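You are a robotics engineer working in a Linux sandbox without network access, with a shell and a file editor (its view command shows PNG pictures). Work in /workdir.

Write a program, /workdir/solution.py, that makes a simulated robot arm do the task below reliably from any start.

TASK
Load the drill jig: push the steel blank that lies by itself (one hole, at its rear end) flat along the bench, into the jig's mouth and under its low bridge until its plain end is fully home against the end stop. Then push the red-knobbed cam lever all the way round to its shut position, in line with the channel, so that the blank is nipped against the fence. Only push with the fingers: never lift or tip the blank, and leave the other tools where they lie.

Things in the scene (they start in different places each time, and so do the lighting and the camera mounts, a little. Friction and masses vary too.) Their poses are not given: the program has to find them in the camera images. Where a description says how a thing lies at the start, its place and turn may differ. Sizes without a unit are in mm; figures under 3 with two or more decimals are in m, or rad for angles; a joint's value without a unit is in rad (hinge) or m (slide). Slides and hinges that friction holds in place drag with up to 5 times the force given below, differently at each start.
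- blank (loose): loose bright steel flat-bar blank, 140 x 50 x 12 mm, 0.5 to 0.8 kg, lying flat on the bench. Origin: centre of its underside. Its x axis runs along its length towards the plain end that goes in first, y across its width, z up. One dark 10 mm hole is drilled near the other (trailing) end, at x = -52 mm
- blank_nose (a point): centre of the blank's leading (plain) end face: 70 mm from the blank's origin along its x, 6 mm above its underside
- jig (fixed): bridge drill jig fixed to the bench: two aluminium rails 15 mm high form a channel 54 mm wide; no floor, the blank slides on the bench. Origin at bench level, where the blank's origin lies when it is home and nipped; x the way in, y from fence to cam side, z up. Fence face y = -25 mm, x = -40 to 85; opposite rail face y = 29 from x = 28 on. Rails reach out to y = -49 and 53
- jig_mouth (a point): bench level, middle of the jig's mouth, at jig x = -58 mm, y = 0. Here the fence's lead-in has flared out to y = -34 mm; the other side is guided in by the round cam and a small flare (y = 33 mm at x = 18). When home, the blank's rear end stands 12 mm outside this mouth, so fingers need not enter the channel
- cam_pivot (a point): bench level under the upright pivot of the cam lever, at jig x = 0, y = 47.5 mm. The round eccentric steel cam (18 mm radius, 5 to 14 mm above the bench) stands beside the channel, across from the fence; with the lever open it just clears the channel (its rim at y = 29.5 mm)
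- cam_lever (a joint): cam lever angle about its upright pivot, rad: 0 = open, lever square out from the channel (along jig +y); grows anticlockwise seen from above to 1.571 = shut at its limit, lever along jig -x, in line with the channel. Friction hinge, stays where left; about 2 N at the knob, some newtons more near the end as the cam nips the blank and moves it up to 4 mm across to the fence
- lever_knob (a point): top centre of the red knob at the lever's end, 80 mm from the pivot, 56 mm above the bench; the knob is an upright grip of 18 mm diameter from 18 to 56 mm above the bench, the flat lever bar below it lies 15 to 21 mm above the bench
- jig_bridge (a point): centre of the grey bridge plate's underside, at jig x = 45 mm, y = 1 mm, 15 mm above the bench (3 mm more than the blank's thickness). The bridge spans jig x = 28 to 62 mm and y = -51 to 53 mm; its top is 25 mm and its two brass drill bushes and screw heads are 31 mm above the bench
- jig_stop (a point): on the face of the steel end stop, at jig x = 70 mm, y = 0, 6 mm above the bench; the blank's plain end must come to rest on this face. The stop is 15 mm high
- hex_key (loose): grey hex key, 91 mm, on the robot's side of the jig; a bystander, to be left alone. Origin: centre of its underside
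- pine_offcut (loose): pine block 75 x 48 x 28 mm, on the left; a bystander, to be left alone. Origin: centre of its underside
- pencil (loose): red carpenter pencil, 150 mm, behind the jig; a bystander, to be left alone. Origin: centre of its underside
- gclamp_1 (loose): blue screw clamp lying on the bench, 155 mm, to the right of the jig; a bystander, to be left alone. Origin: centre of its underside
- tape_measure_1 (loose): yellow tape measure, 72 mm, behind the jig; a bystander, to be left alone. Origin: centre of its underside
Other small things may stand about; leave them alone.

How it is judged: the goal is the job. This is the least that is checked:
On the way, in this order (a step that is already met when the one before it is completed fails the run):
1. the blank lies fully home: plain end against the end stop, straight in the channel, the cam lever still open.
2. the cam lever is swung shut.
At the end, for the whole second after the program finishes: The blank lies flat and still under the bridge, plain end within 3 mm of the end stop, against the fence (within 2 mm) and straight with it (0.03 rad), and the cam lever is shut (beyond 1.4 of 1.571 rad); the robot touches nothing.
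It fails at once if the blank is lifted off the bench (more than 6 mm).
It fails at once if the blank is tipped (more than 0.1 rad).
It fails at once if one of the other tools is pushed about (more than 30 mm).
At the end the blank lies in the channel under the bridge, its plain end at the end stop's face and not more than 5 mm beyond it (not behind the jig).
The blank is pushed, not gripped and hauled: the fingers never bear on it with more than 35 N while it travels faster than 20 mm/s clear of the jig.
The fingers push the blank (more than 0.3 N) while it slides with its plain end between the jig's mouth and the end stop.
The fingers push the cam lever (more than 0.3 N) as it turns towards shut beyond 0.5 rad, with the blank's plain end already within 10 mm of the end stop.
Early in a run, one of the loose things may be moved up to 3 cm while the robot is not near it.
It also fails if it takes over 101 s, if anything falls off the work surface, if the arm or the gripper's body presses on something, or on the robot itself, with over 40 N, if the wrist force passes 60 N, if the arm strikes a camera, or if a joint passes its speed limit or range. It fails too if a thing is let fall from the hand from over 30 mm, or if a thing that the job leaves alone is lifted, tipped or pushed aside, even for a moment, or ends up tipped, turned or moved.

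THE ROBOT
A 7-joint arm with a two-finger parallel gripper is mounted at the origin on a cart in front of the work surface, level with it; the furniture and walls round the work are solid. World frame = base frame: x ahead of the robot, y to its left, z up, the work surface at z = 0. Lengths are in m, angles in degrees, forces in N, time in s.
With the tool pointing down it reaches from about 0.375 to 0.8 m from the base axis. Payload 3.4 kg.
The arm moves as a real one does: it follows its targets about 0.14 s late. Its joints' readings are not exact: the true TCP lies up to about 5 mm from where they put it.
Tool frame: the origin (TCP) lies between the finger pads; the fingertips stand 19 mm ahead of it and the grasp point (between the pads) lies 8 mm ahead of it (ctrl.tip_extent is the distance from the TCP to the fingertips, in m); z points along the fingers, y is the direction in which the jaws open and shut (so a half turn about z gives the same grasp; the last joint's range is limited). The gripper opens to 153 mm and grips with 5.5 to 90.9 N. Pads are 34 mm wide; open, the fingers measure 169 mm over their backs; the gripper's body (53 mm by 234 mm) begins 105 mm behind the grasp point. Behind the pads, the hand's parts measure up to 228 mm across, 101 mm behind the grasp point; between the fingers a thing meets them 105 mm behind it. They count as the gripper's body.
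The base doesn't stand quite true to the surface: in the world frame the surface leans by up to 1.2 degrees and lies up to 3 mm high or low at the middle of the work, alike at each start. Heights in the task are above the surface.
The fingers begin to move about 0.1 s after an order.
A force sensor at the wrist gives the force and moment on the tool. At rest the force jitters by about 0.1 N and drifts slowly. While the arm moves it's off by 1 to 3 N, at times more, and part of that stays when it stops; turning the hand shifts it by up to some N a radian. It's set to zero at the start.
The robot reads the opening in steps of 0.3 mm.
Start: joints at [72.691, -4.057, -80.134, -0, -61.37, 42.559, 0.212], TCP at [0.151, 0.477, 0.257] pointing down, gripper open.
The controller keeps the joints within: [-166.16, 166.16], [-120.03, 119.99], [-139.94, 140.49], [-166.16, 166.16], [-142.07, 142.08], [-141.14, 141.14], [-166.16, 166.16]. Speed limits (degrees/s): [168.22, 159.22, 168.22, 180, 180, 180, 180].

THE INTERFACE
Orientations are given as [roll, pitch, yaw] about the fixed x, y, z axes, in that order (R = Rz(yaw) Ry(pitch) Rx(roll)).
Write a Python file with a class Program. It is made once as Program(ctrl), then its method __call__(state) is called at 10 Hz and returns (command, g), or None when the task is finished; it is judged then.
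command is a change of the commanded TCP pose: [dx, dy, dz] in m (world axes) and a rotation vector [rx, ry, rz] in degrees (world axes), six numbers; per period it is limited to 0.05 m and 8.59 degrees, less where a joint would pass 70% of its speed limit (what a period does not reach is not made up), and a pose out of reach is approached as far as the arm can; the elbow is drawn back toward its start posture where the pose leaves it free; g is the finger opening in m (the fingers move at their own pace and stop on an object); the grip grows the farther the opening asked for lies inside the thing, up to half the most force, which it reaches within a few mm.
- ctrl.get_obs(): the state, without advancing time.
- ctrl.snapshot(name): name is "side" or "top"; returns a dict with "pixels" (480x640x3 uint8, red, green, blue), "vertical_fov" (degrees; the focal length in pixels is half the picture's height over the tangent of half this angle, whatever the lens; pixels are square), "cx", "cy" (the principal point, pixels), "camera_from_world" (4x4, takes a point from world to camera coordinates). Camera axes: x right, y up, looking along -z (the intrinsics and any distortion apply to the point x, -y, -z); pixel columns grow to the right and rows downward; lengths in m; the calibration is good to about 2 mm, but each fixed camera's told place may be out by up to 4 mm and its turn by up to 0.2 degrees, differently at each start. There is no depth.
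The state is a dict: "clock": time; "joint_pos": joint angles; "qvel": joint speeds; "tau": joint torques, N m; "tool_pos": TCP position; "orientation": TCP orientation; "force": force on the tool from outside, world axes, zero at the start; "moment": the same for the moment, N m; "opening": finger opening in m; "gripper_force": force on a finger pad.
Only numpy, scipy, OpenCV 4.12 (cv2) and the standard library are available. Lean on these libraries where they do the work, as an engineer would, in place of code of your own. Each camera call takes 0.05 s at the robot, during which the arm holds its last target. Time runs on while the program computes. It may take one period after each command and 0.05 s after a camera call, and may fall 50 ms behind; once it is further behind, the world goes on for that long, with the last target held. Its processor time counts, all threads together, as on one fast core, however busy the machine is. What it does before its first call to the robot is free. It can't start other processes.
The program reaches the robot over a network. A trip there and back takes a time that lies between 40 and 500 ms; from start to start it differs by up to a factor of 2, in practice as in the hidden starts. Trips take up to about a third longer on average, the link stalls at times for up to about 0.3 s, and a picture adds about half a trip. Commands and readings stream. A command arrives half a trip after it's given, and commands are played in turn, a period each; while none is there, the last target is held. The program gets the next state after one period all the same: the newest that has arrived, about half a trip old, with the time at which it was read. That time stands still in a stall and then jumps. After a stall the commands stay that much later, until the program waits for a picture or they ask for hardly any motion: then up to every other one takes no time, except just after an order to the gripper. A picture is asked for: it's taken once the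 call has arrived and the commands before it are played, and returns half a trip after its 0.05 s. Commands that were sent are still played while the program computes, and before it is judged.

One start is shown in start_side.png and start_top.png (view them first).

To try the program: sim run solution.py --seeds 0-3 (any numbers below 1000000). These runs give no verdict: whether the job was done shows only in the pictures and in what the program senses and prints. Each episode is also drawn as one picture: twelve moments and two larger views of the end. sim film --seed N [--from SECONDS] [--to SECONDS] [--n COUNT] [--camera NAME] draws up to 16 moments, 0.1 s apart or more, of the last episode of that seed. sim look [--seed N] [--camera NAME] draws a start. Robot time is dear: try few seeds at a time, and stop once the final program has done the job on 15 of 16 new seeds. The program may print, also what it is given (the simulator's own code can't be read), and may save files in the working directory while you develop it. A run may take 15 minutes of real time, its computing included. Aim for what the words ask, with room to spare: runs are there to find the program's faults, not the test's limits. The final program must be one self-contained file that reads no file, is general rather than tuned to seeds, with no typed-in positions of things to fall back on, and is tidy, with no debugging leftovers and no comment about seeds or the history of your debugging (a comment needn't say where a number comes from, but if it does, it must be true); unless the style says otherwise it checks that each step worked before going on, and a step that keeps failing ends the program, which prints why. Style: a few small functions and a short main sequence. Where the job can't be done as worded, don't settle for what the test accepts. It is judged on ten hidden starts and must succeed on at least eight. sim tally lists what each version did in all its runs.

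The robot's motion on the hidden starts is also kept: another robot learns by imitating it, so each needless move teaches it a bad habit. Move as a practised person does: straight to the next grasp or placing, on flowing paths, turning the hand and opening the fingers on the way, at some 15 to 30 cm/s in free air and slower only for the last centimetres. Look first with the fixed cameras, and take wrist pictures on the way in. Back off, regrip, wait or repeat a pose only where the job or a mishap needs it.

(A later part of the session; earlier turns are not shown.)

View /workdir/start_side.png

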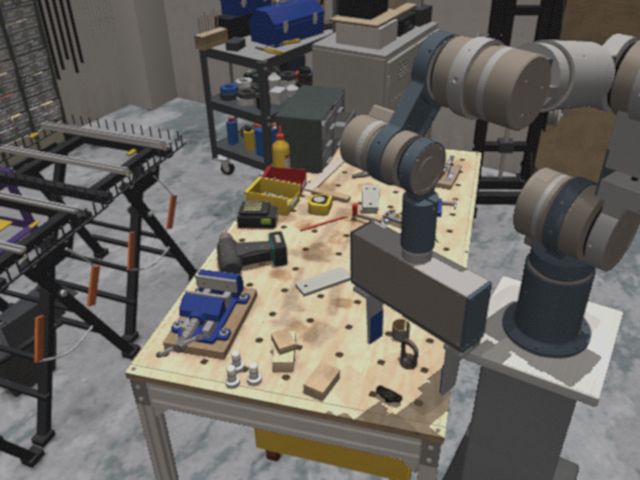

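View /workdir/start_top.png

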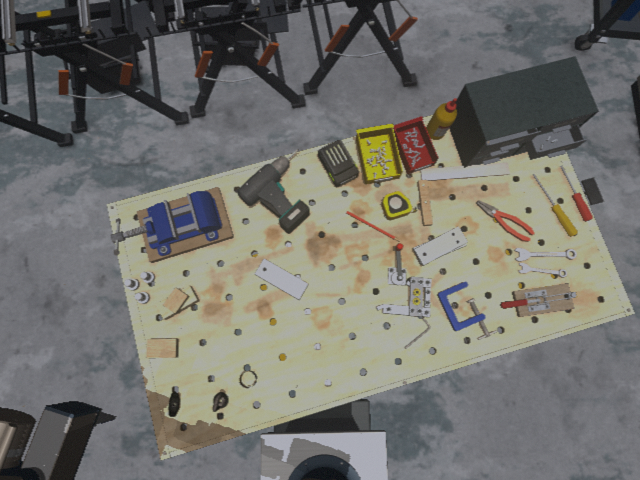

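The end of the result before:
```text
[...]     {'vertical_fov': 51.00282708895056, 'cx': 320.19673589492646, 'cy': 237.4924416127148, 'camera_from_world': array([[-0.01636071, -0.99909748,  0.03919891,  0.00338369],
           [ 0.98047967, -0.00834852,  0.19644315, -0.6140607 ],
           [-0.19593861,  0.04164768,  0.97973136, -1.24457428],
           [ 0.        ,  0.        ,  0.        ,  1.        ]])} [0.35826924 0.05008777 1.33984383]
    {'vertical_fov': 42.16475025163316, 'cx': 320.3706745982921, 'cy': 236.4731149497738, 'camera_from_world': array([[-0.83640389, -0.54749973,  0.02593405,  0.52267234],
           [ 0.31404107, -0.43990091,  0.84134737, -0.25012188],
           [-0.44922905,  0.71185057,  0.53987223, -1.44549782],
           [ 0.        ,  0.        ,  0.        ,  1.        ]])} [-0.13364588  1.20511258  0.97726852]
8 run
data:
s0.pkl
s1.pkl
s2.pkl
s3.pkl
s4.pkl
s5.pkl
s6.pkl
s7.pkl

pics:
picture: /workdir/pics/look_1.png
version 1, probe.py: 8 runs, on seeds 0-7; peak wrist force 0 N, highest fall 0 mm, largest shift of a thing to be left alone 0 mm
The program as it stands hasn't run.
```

```bash
cd /workdir; cat > rect.py <<'E'
import numpy as np, cv2, pickle
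def proj(s,P):
    T=s['camera_from_world'];q=P@T[:3,:3].T+T[:3,3]
    f=240/np.tan(np.radians(s['vertical_fov'])/2)
    return np.stack([s['cx']+f*q[...,0]/-q[...,2], s['cy']-f*q[...,1]/-q[...,2]],-1)
def rect(s,z=0.012,x0=.3,x1=.85,y0=-.4,y1=.4,r=.001):
    X,Y=np.meshgrid(np.arange(x1,x0,-r),np.arange(y1,y0,-r),indexing='ij')
    uv=proj(s,np.stack([X,Y,X*0+z],-1)).astype(np.float32)
    return cv2.remap(s['pixels'],uv[...,0],uv[...,1],cv2.INTER_CUBIC)[...,::-1]
if __name__=='__main__':
    D=[pickle.load(open(f'data/s{k}.pkl','rb')) for k in range(8)]
    im=[rect(d['top']) for d in D]
    cv2.imwrite('a.png',np.vstack([np.hstack(im[i:i+2]) for i in (0,2)]))
    cv2.imwrite('b.png',np.vstack([np.hstack(im[i:i+2]) for i in (4,6)]))
    im=[rect(d['side']) for d in D]
    cv2.imwrite('c.png',np.vstack([np.hstack(im[i:i+2]) for i in (0,2)]))
E
python3 rect.py
```

View /workdir/a.png

View /workdir/b.png

View /workdir/c.png

View /workdir/pics/look_1.png

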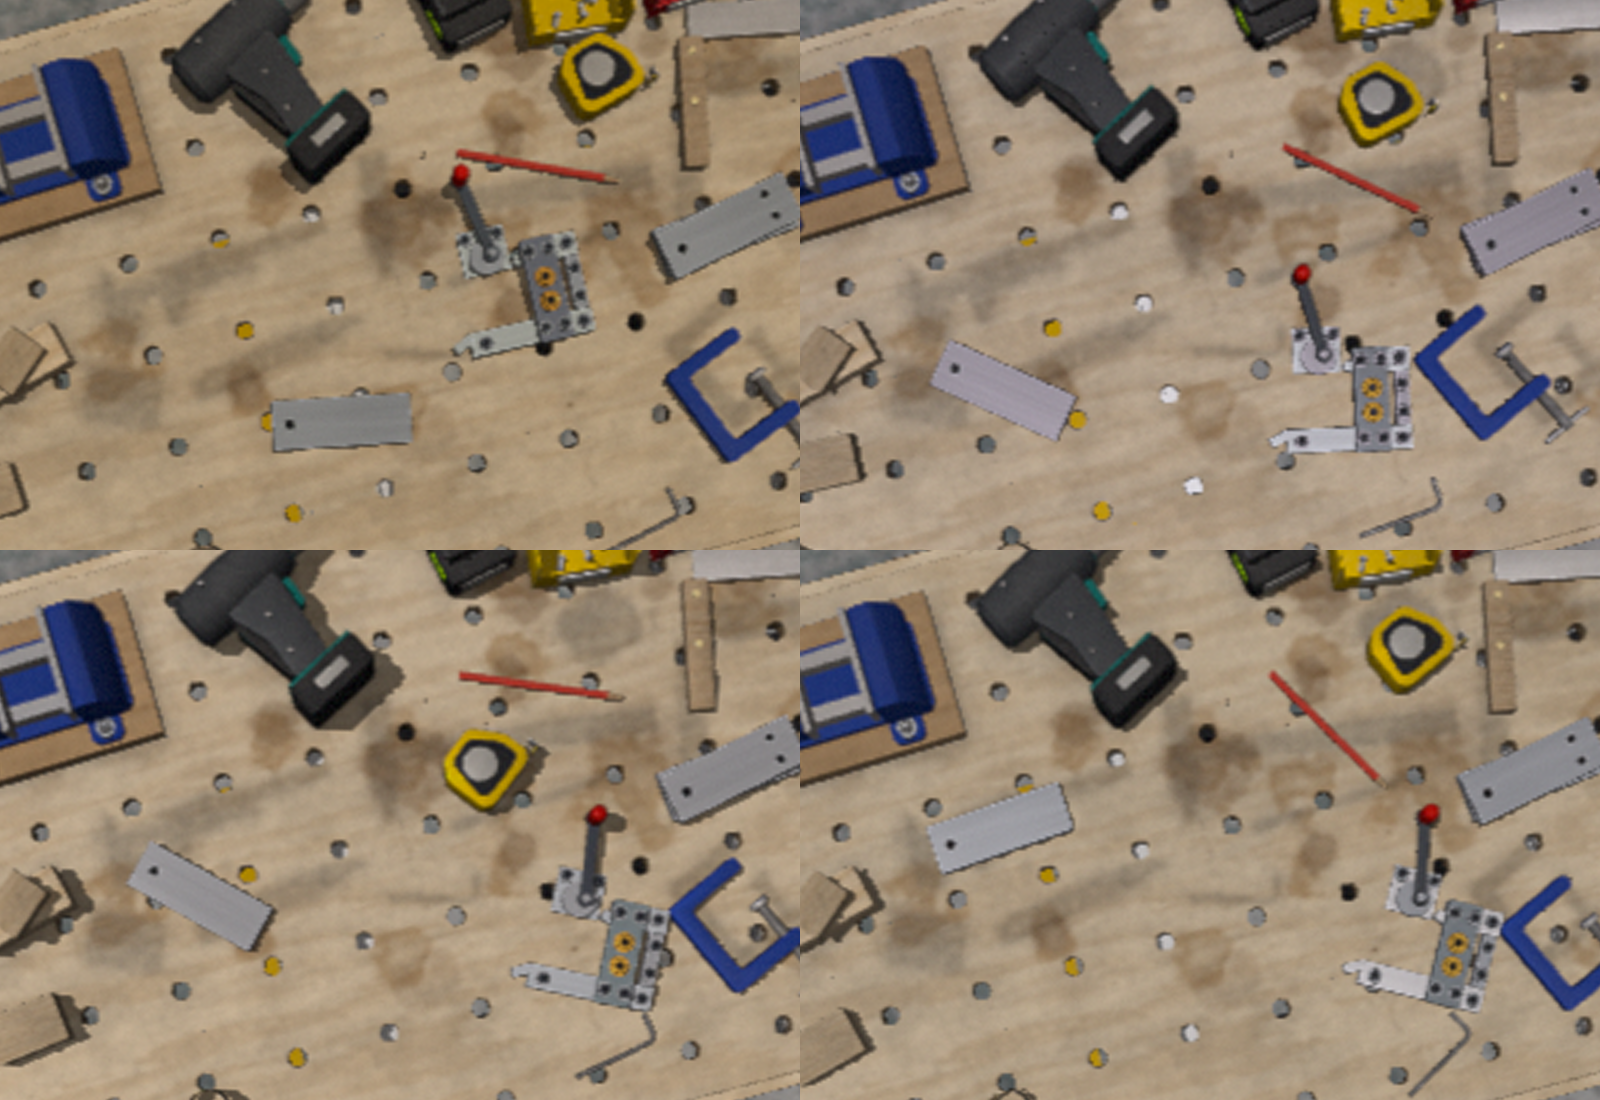

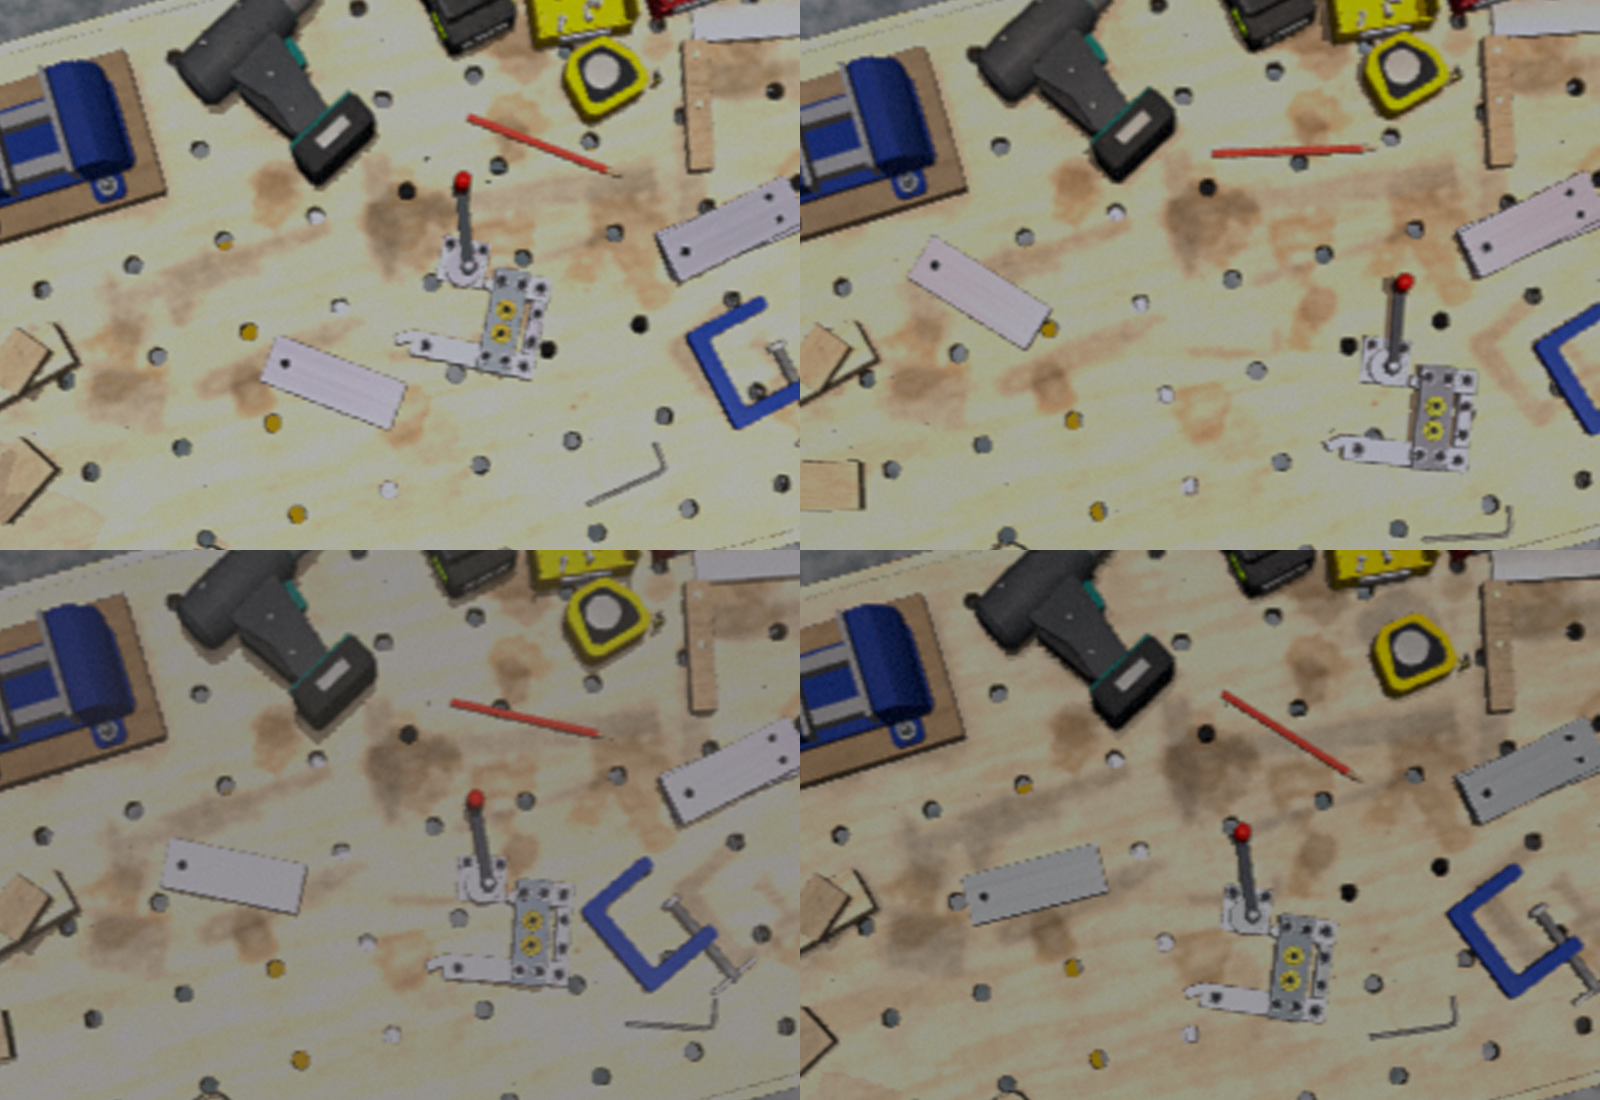

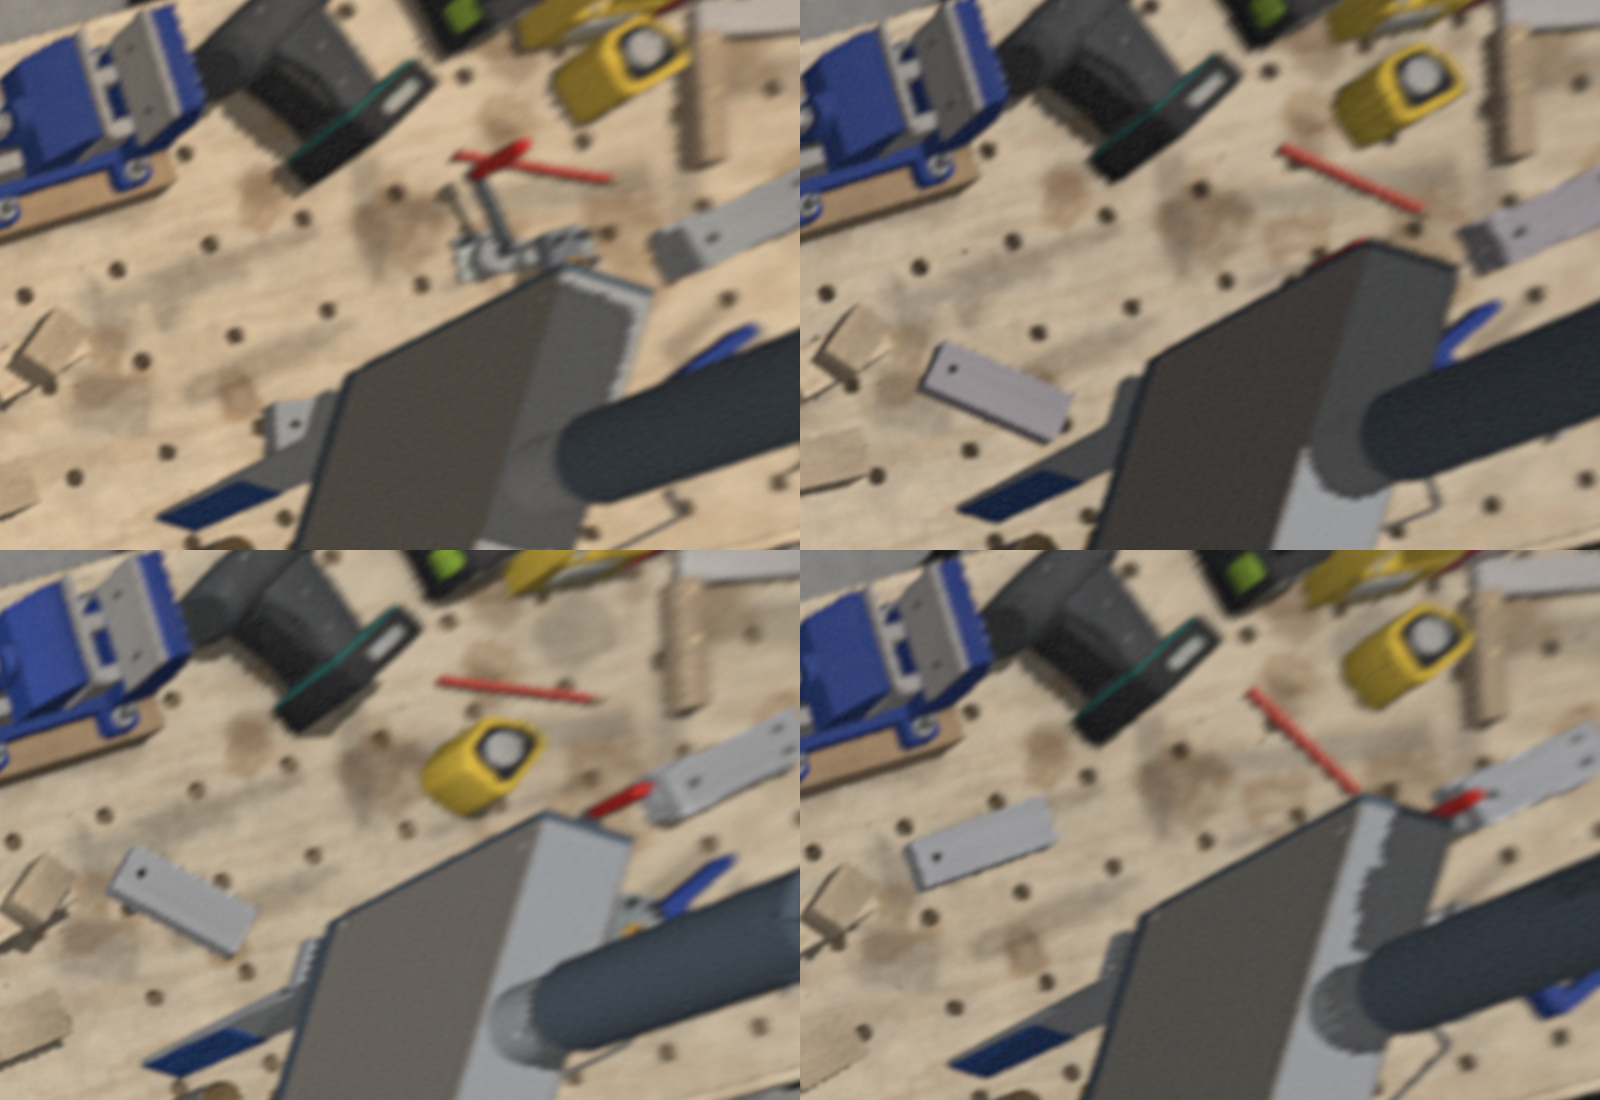

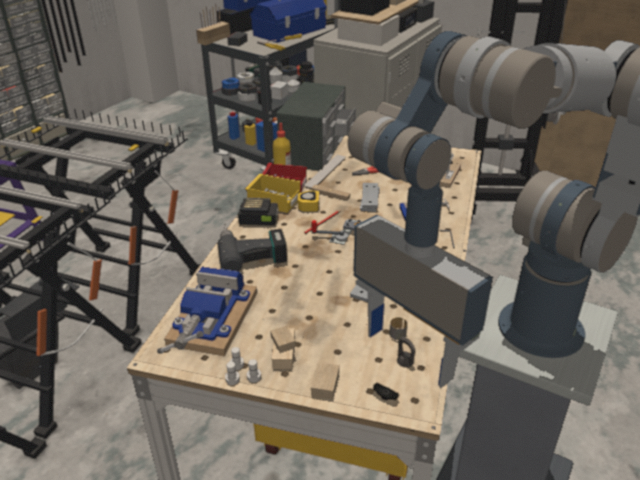

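```bash
cd /workdir; mkdir -p looks; time (for s in $(seq 100 147); do sim look --seed $s --camera top >/dev/null; mv pics/look_$s*.png looks/$s.png; done); sim look --seed 1 --camera foo; python3 -c "
import cv2,numpy as np,pickle
from rect import *
im=[cv2.imread(f'looks/{s}.png') for s in range(100,148)];print(im[0].shape)
im=[i[180:370,210:490] for i in im]
cv2.imwrite('a.png',np.vstack([np.hstack(im[i:i+6]) for i in range(0,48,6)]))
D=[pickle.load(open(f'data/s{k}.pkl','rb')) for k in range(8)]
c=[(.565,-.12),(.47,-.14),(.465,-.195),(.465,-.225),(.56,-.085),(.46,-.2),(.49,-.11),(.46,-.07)]
im=[rect(d['top'],.015,x-.1,x+.1499,y-.1,y+.0999,.0004) for d,(x,y) in zip(D,c)]
cv2.imwrite('b.png',np.vstack([np.hstack(im[i:i+4]) for i in (0,4)]))
"
```

View /workdir/a.png

View /workdir/b.png

```text
mv: cannot stat 'pics/look_100*.png': No such file or directory
mv: cannot stat 'pics/look_101*.png': No such file or directory
mv: cannot stat 'pics/look_102*.png': No such file or directory
mv: cannot stat 'pics/look_103*.png': No such file or directory
mv: cannot stat 'pics/look_104*.png': No such file or directory
mv: cannot stat 'pics/look_105*.png': No such file or directory
mv: cannot stat 'pics/look_106*.png': No such file or directory
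mv: cannot stat 'pics/look_107*.png': No such file or directory
mv: cannot stat 'pics/look_108*.png': No such file or directory
mv: cannot stat 'pics/look_109*.png': No such file or directory
mv: cannot stat 'pics/look_110*.png': No such file or directory
mv: cannot stat 'pics/look_111*.png': No such file or directory
mv: cannot stat 'pics/look_112*.png': No such file or directory
mv: cannot stat 'pics/look_113*.png': No such file or directory
mv: cannot stat 'pics/look_114*.png': No such file or directory
mv: cannot stat 'pics/look_115*.png': No such file or directory
mv: cannot stat 'pics/look_116*.png': No such file or directory
mv: cannot stat 'pics/look_117*.png': No such file or directory
mv: cannot stat 'pics/look_118*.png': No such file or directory
mv: cannot stat 'pics/look_119*.png': No such file or directory
mv: cannot stat 'pics/look_120*.png': No such file or directory
mv: cannot stat 'pics/look_121*.png': No such file or directory
mv: cannot stat 'pics/look_122*.png': No such file or directory
mv: cannot stat 'pics/look_123*.png': No such file or directory
mv: cannot stat 'pics/look_124*.png': No such file or directory
mv: cannot stat 'pics/look_125*.png': No such file or directory
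mv: cannot stat 'pics/look_126*.png': No such file or directory
mv: cannot stat 'pics/look_127*.png': No such file or directory
mv: cannot stat 'pics/look_128*.png': No such file or directory
mv: cannot stat 'pics/look_129*.png': No such file or directory
mv: cannot stat 'pics/look_130*.png': No such file or directory
mv: cannot stat 'pics/look_131*.png': No such file or directory
mv: cannot stat 'pics/look_132*.png': No such file or directory
mv: cannot stat 'pics/look_133*.png': No such file or directory
mv: cannot stat 'pics/look_134*.png': No such file or directory
mv: cannot stat 'pics/look_135*.png': No such file or directory
mv: cannot stat 'pics/look_136*.png': No such file or directory
mv: cannot stat 'pics/look_137*.png': No such file or directory
mv: cannot stat 'pics/look_138*.png': No such file or directory
mv: cannot stat 'pics/look_139*.png': No such file or directory
mv: cannot stat 'pics/look_140*.png': No such file or directory
mv: cannot stat 'pics/look_141*.png': No such file or directory
mv: cannot stat 'pics/look_142*.png': No such file or directory
mv: cannot stat 'pics/look_143*.png': No such file or directory
mv: cannot stat 'pics/look_144*.png': No such file or directory
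mv: cannot stat 'pics/look_145*.png': No such file or directory
mv: cannot stat 'pics/look_146*.png': No such file or directory
mv: cannot stat 'pics/look_147*.png': No such file or directory

real	4m58.353s
user	0m2.233s
sys	0m0.821s
refused: cameras: side, top
[ WARN:0@0.026] global loadsave.cpp:275 findDecoder imread_('looks/100.png'): can't open/read file: check file path/integrity
[ WARN:0@0.026] global loadsave.cpp:275 findDecoder imread_('looks/101.png'): can't open/read file: check file path/integrity
[ WARN:0@0.026] global loadsave.cpp:275 findDecoder imread_('looks/102.png'): can't open/read file: check file path/integrity
[ WARN:0@0.026] global loadsave.cpp:275 findDecoder imread_('looks/103.png'): can't open/read file: check file path/integrity
[ WARN:0@0.026] global loadsave.cpp:275 findDecoder imread_('looks/104.png'): can't open/read file: check file path/integrity
[ WARN:0@0.026] global loadsave.cpp:275 findDecoder imread_('looks/105.png'): can't open/read file: check file path/integrity
[ WARN:0@0.026] global loadsave.cpp:275 findDecoder imread_('looks/106.png'): can't open/read file: check file path/integrity
[ WARN:0@0.026] global loadsave.cpp:275 findDecoder imread_('looks/107.png'): can't open/read file: check file path/integrity
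[ WARN:0@0.026] global loadsave.cpp:275 findDecoder imread_('looks/108.png'): can't open/read file: check file path/integrity
[ WARN:0@0.026] global loadsave.cpp:275 findDecoder imread_('looks/109.png'): can't open/read file: check file path/integrity
[ WARN:0@0.026] global loadsave.cpp:275 findDecoder imread_('looks/110.png'): can't open/read file: check file path/integrity
[ WARN:0@0.026] global loadsave.cpp:275 findDecoder imread_('looks/111.png'): can't open/read file: check file path/integrity
[ WARN:0@0.026] global loadsave.cpp:275 findDecoder imread_('looks/112.png'): can't open/read file: check file path/integrity
[ WARN:0@0.026] global loadsave.cpp:275 findDecoder imread_('looks/113.png'): can't open/read file: check file path/integrity
[ WARN:0@0.026] global loadsave.cpp:275 findDecoder imread_('looks/114.png'): can't open/read file: check file path/integrity
[ WARN:0@0.026] global loadsave.cpp:275 findDecoder imread_('looks/115.png'): can't open/read file: check file path/integrity
[ WARN:0@0.026] global loadsave.cpp:275 findDecoder imread_('looks/116.png'): can't open/read file: check file path/integrity
[ WARN:0@0.026] global loadsave.cpp:275 findDecoder imread_('looks/117.png'): can't open/read file: check file path/integrity
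[ WARN:0@0.026] global loadsave.cpp:275 findDecoder imread_('looks/118.png'): can't open/read file: check file path/integrity
[ WARN:0@0.026] global loadsave.cpp:275 findDecoder imread_('looks/119.png'): can't open/read file: check file path/integrity
[ WARN:0@0.026] global loadsave.cpp:275 findDecoder imread_('looks/120.png'): can't open/read file: check file path/integrity
[ WARN:0@0.026] global loadsave.cpp:275 findDecoder imread_('looks/121.png'): can't open/read file: check file path/integrity
[ WARN:0@0.026] global loadsave.cpp:275 findDecoder imread_('looks/122.png'): can't open/read file: check file path/integrity
[ WARN:0@0.026] global loadsave.cpp:275 findDecoder imread_('looks/123.png'): can't open/read file: check file path/integrity
[ WARN:0@0.026] global loadsave.cpp:275 findDecoder imread_('looks/124.png'): can't open/read file: check file path/integrity
[ WARN:0@0.026] global loadsave.cpp:275 findDecoder imread_('looks/125.png'): can't open/read file: check file path/integrity
[ WARN:0@0.026] global loadsave.cpp:275 findDecoder imread_('looks/126.png'): can't open/read file: check file path/integrity
[ WARN:0@0.026] global loadsave.cpp:275 findDecoder imread_('looks/127.png'): can't open/read file: check file path/integrity
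[ WARN:0@0.026] global loadsave.cpp:275 findDecoder imread_('looks/128.png'): can't open/read file: check file path/integrity
[ WARN:0@0.026] global loadsave.cpp:275 findDecoder imread_('looks/129.png'): can't open/read file: check file path/integrity
[ WARN:0@0.026] global loadsave.cpp:275 findDecoder imread_('looks/130.png'): can't open/read file: check file path/integrity
[ WARN:0@0.026] global loadsave.cpp:275 findDecoder imread_('looks/131.png'): can't open/read file: check file path/integrity
[ WARN:0@0.026] global loadsave.cpp:275 findDecoder imread_('looks/132.png'): can't open/read file: check file path/integrity
[ WARN:0@0.026] global loadsave.cpp:275 findDecoder imread_('looks/133.png'): can't open/read file: check file path/integrity
[ WARN:0@0.026] global loadsave.cpp:275 findDecoder imread_('looks/134.png'): can't open/read file: check file path/integrity
[ WARN:0@0.026] global loadsave.cpp:275 findDecoder imread_('looks/135.png'): can't open/read file: check file path/integrity
[ WARN:0@0.026] global loadsave.cpp:275 findDecoder imread_('looks/136.png'): can't open/read file: check file path/integrity
[ WARN:0@0.026] global loadsave.cpp:275 findDecoder imread_('looks/137.png'): can't open/read file: check file path/integrity
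[ WARN:0@0.026] global loadsave.cpp:275 findDecoder imread_('looks/138.png'): can't open/read file: check file path/integrity
[ WARN:0@0.026] global loadsave.cpp:275 findDecoder imread_('looks/139.png'): can't open/read file: check file path/integrity
[ WARN:0@0.026] global loadsave.cpp:275 findDecoder imread_('looks/140.png'): can't open/read file: check file path/integrity
[ WARN:0@0.026] global loadsave.cpp:275 findDecoder imread_('looks/141.png'): can't open/read file: check file path/integrity
[ WARN:0@0.026] global loadsave.cpp:275 findDecoder imread_('looks/142.png'): can't open/read file: check file path/integrity
[ WARN:0@0.026] global loadsave.cpp:275 findDecoder imread_('looks/143.png'): can't open/read file: check file path/integrity
[ WARN:0@0.026] global loadsave.cpp:275 findDecoder imread_('looks/144.png'): can't open/read file: check file path/integrity
[ WARN:0@0.026] global loadsave.cpp:275 findDecoder imread_('looks/145.png'): can't open/read file: check file path/integrity
[ WARN:0@0.026] global loadsave.cpp:275 findDecoder imread_('looks/146.png'): can't open/read file: check file path/integrity
[ WARN:0@0.026] global loadsave.cpp:275 findDecoder imread_('looks/147.png'): can't open/read file: check file path/integrity
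Traceback (most recent call last):
  File "<string>", line 4, in <module>
    im=[cv2.imread(f'looks/{s}.png') for s in range(100,148)];print(im[0].shape)
                                                                    ^^^^^^^^^^^
AttributeError: 'NoneType' object has no attribute 'shape'
```

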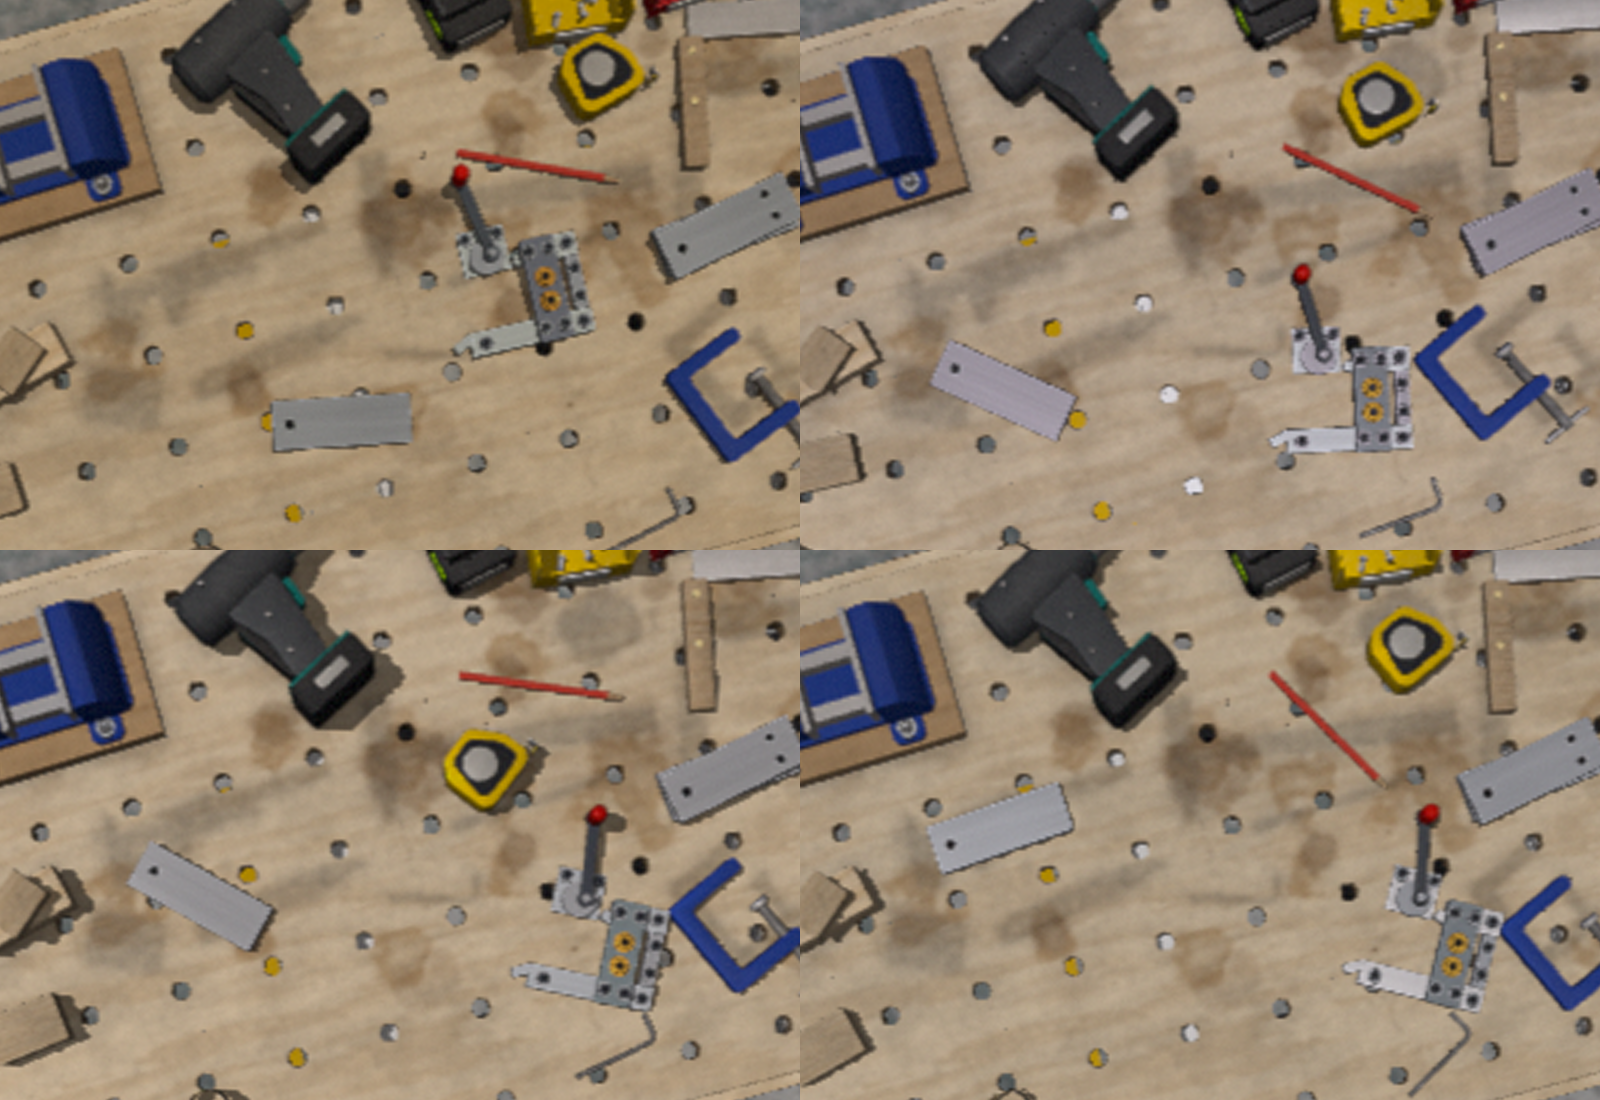

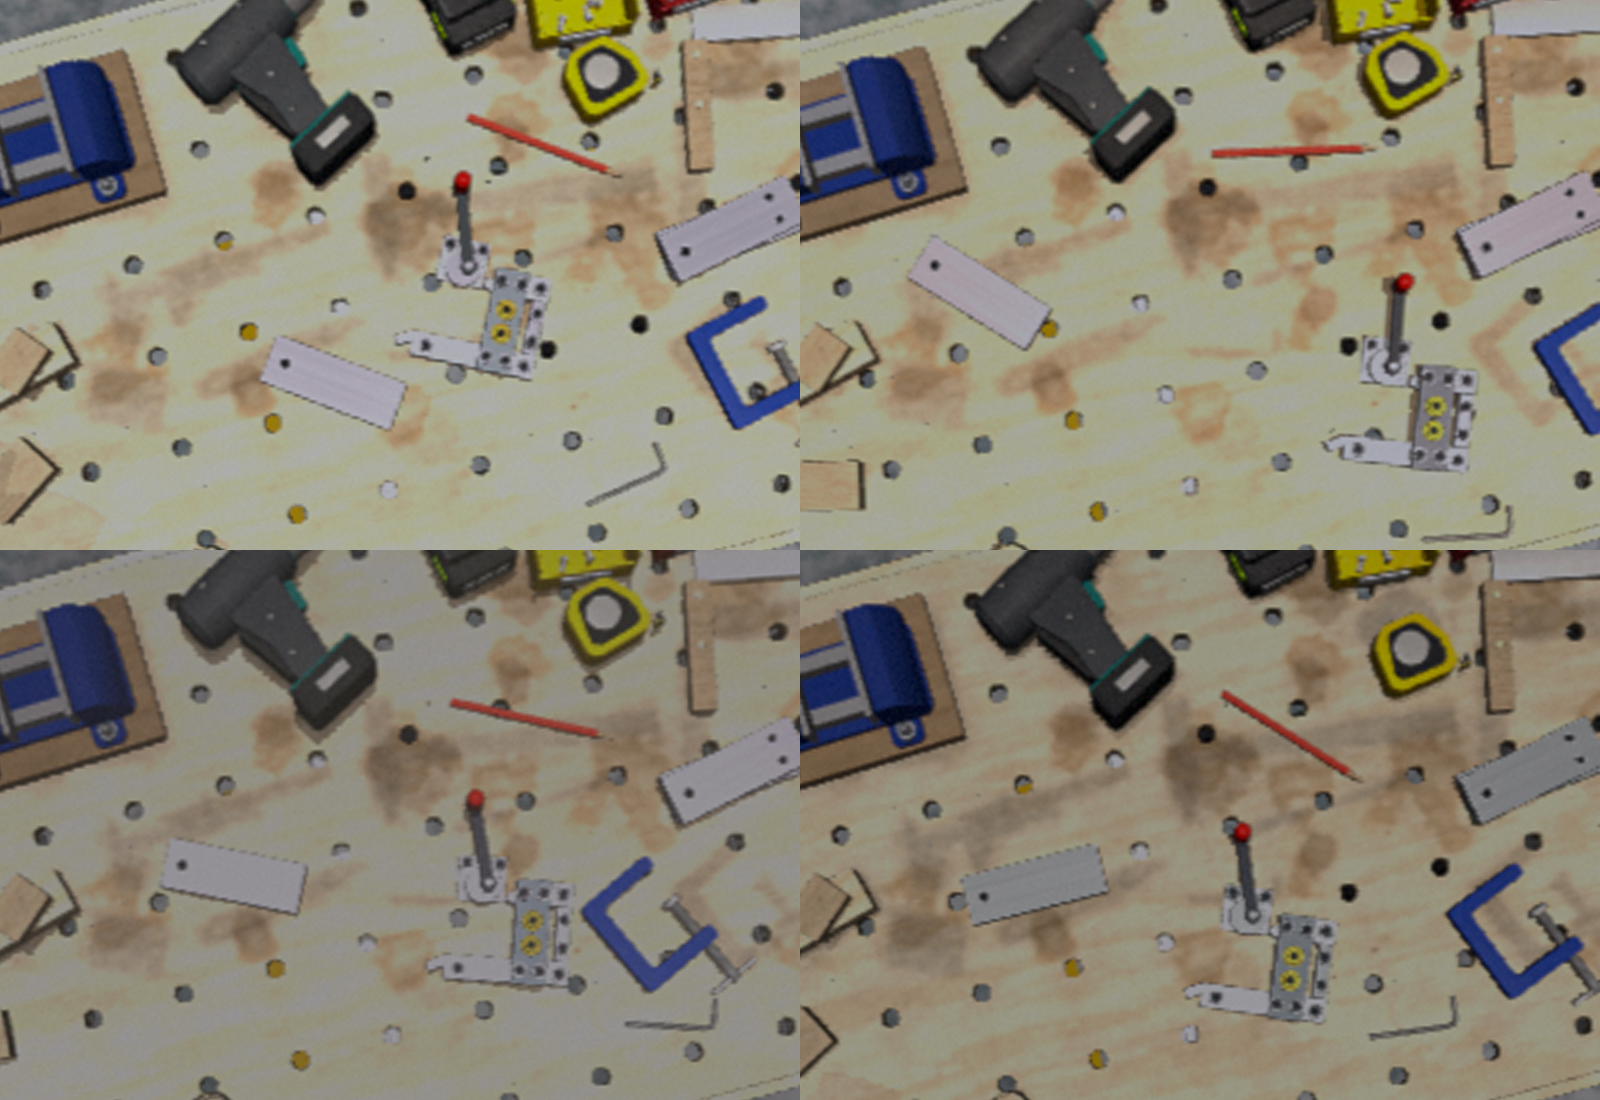

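```bash
cd /workdir; ls pics | head -5; for s in $(seq 100 147); do mv pics/*$s*.png looks/$s.png; done; python3 -c "
import cv2,numpy as np,pickle
from rect import *
im=[cv2.imread(f'looks/{s}.png') for s in range(100,148)];print(im[0].shape)
im=[i[180:370,210:490] for i in im]
cv2.imwrite('a.png',np.vstack([np.hstack(im[i:i+6]) for i in range(0,48,6)]))
D=[pickle.load(open(f'data/s{k}.pkl','rb')) for k in range(8)]
c=[(.565,-.12),(.47,-.14),(.465,-.195),(.465,-.225),(.56,-.085),(.46,-.2),(.49,-.11),(.46,-.07)]
im=[rect(d['top'],.015,x-.1,x+.1499,y-.1,y+.0999,.0004) for d,(x,y) in zip(D,c)]
cv2.imwrite('b.png',np.vstack([np.hstack(im[i:i+4]) for i in (0,4)]))
"
```

```text
look_1.png
look_10.png
look_11.png
look_12.png
look_13.png
mv: cannot stat 'pics/*100*.png': No such file or directory
mv: cannot stat 'pics/*101*.png': No such file or directory
mv: cannot stat 'pics/*102*.png': No such file or directory
mv: cannot stat 'pics/*103*.png': No such file or directory
mv: cannot stat 'pics/*104*.png': No such file or directory
mv: cannot stat 'pics/*105*.png': No such file or directory
mv: cannot stat 'pics/*106*.png': No such file or directory
mv: cannot stat 'pics/*107*.png': No such file or directory
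mv: cannot stat 'pics/*108*.png': No such file or directory
mv: cannot stat 'pics/*109*.png': No such file or directory
mv: cannot stat 'pics/*110*.png': No such file or directory
mv: cannot stat 'pics/*111*.png': No such file or directory
mv: cannot stat 'pics/*112*.png': No such file or directory
mv: cannot stat 'pics/*113*.png': No such file or directory
mv: cannot stat 'pics/*114*.png': No such file or directory
mv: cannot stat 'pics/*115*.png': No such file or directory
mv: cannot stat 'pics/*116*.png': No such file or directory
mv: cannot stat 'pics/*117*.png': No such file or directory
mv: cannot stat 'pics/*118*.png': No such file or directory
mv: cannot stat 'pics/*119*.png': No such file or directory
mv: cannot stat 'pics/*120*.png': No such file or directory
mv: cannot stat 'pics/*121*.png': No such file or directory
mv: cannot stat 'pics/*122*.png': No such file or directory
mv: cannot stat 'pics/*123*.png': No such file or directory
mv: cannot stat 'pics/*124*.png': No such file or directory
mv: cannot stat 'pics/*125*.png': No such file or directory
mv: cannot stat 'pics/*126*.png': No such file or directory
mv: cannot stat 'pics/*127*.png': No such file or directory
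mv: cannot stat 'pics/*128*.png': No such file or directory
mv: cannot stat 'pics/*129*.png': No such file or directory
mv: cannot stat 'pics/*130*.png': No such file or directory
mv: cannot stat 'pics/*131*.png': No such file or directory
mv: cannot stat 'pics/*132*.png': No such file or directory
mv: cannot stat 'pics/*133*.png': No such file or directory
mv: cannot stat 'pics/*134*.png': No such file or directory
mv: cannot stat 'pics/*135*.png': No such file or directory
mv: cannot stat 'pics/*136*.png': No such file or directory
mv: cannot stat 'pics/*137*.png': No such file or directory
mv: cannot stat 'pics/*138*.png': No such file or directory
mv: cannot stat 'pics/*139*.png': No such file or directory
mv: cannot stat 'pics/*140*.png': No such file or directory
mv: cannot stat 'pics/*141*.png': No such file or directory
mv: cannot stat 'pics/*142*.png': No such file or directory
mv: cannot stat 'pics/*143*.png': No such file or directory
mv: cannot stat 'pics/*144*.png': No such file or directory
mv: cannot stat 'pics/*145*.png': No such file or directory
mv: cannot stat 'pics/*146*.png': No such file or directory
mv: cannot stat 'pics/*147*.png': No such file or directory
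[ WARN:0@0.020] global loadsave.cpp:275 findDecoder imread_('looks/100.png'): can't open/read file: check file path/integrity
[ WARN:0@0.021] global loadsave.cpp:275 findDecoder imread_('looks/101.png'): can't open/read file: check file path/integrity
[ WARN:0@0.021] global loadsave.cpp:275 findDecoder imread_('looks/102.png'): can't open/read file: check file path/integrity
[ WARN:0@0.021] global loadsave.cpp:275 findDecoder imread_('looks/103.png'): can't open/read file: check file path/integrity
[ WARN:0@0.021] global loadsave.cpp:275 findDecoder imread_('looks/104.png'): can't open/read file: check file path/integrity
[ WARN:0@0.021] global loadsave.cpp:275 findDecoder imread_('looks/105.png'): can't open/read file: check file path/integrity
[ WARN:0@0.021] global loadsave.cpp:275 findDecoder imread_('looks/106.png'): can't open/read file: check file path/integrity
[ WARN:0@0.021] global loadsave.cpp:275 findDecoder imread_('looks/107.png'): can't open/read file: check file path/integrity
[ WARN:0@0.021] global loadsave.cpp:275 findDecoder imread_('looks/108.png'): can't open/read file: check file path/integrity
[ WARN:0@0.021] global loadsave.cpp:275 findDecoder imread_('looks/109.png'): can't open/read file: check file path/integrity
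[ WARN:0@0.021] global loadsave.cpp:275 findDecoder imread_('looks/110.png'): can't open/read file: check file path/integrity
[ WARN:0@0.021] global loadsave.cpp:275 findDecoder imread_('looks/111.png'): can't open/read file: check file path/integrity
[ WARN:0@0.021] global loadsave.cpp:275 findDecoder imread_('looks/112.png'): can't open/read file: check file path/integrity
[ WARN:0@0.021] global loadsave.cpp:275 findDecoder imread_('looks/113.png'): can't open/read file: check file path/integrity
[ WARN:0@0.021] global loadsave.cpp:275 findDecoder imread_('looks/114.png'): can't open/read file: check file path/integrity
[ WARN:0@0.021] global loadsave.cpp:275 findDecoder imread_('looks/115.png'): can't open/read file: check file path/integrity
[ WARN:0@0.021] global loadsave.cpp:275 findDecoder imread_('looks/116.png'): can't open/read file: check file path/integrity
[ WARN:0@0.021] global loadsave.cpp:275 findDecoder imread_('looks/117.png'): can't open/read file: check file path/integrity
[ WARN:0@0.021] global loadsave.cpp:275 findDecoder imread_('looks/118.png'): can't open/read file: check file path/integrity
[ WARN:0@0.021] global loadsave.cpp:275 findDecoder imread_('looks/119.png'): can't open/read file: check file path/integrity
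[ WARN:0@0.021] global loadsave.cpp:275 findDecoder imread_('looks/120.png'): can't open/read file: check file path/integrity
[ WARN:0@0.021] global loadsave.cpp:275 findDecoder imread_('looks/121.png'): can't open/read file: check file path/integrity
[ WARN:0@0.021] global loadsave.cpp:275 findDecoder imread_('looks/122.png'): can't open/read file: check file path/integrity
[ WARN:0@0.021] global loadsave.cpp:275 findDecoder imread_('looks/123.png'): can't open/read file: check file path/integrity
[ WARN:0@0.021] global loadsave.cpp:275 findDecoder imread_('looks/124.png'): can't open/read file: check file path/integrity
[ WARN:0@0.021] global loadsave.cpp:275 findDecoder imread_('looks/125.png'): can't open/read file: check file path/integrity
[ WARN:0@0.021] global loadsave.cpp:275 findDecoder imread_('looks/126.png'): can't open/read file: check file path/integrity
[ WARN:0@0.021] global loadsave.cpp:275 findDecoder imread_('looks/127.png'): can't open/read file: check file path/integrity
[ WARN:0@0.021] global loadsave.cpp:275 findDecoder imread_('looks/128.png'): can't open/read file: check file path/integrity
[ WARN:0@0.021] global loadsave.cpp:275 findDecoder imread_('looks/129.png'): can't open/read file: check file path/integrity
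[ WARN:0@0.021] global loadsave.cpp:275 findDecoder imread_('looks/130.png'): can't open/read file: check file path/integrity
[ WARN:0@0.021] global loadsave.cpp:275 findDecoder imread_('looks/131.png'): can't open/read file: check file path/integrity
[ WARN:0@0.021] global loadsave.cpp:275 findDecoder imread_('looks/132.png'): can't open/read file: check file path/integrity
[ WARN:0@0.021] global loadsave.cpp:275 findDecoder imread_('looks/133.png'): can't open/read file: check file path/integrity
[ WARN:0@0.021] global loadsave.cpp:275 findDecoder imread_('looks/134.png'): can't open/read file: check file path/integrity
[ WARN:0@0.021] global loadsave.cpp:275 findDecoder imread_('looks/135.png'): can't open/read file: check file path/integrity
[ WARN:0@0.021] global loadsave.cpp:275 findDecoder imread_('looks/136.png'): can't open/read file: check file path/integrity
[ WARN:0@0.021] global loadsave.cpp:275 findDecoder imread_('looks/137.png'): can't open/read file: check file path/integrity
[ WARN:0@0.021] global loadsave.cpp:275 findDecoder imread_('looks/138.png'): can't open/read file: check file path/integrity
[ WARN:0@0.021] global loadsave.cpp:275 findDecoder imread_('looks/139.png'): can't open/read file: check file path/integrity
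[ WARN:0@0.021] global loadsave.cpp:275 findDecoder imread_('looks/140.png'): can't open/read file: check file path/integrity
[ WARN:0@0.021] global loadsave.cpp:275 findDecoder imread_('looks/141.png'): can't open/read file: check file path/integrity
[ WARN:0@0.021] global loadsave.cpp:275 findDecoder imread_('looks/142.png'): can't open/read file: check file path/integrity
[ WARN:0@0.021] global loadsave.cpp:275 findDecoder imread_('looks/143.png'): can't open/read file: check file path/integrity
[ WARN:0@0.021] global loadsave.cpp:275 findDecoder imread_('looks/144.png'): can't open/read file: check file path/integrity
[ WARN:0@0.021] global loadsave.cpp:275 findDecoder imread_('looks/145.png'): can't open/read file: check file path/integrity
[ WARN:0@0.021] global loadsave.cpp:275 findDecoder imread_('looks/146.png'): can't open/read file: check file path/integrity
[ WARN:0@0.021] global loadsave.cpp:275 findDecoder imread_('looks/147.png'): can't open/read file: check file path/integrity
Traceback (most recent call last):
  File "<string>", line 4, in <module>
    im=[cv2.imread(f'looks/{s}.png') for s in range(100,148)];print(im[0].shape)
                                                                    ^^^^^^^^^^^
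AttributeError: 'NoneType' object has no attribute 'shape'
```

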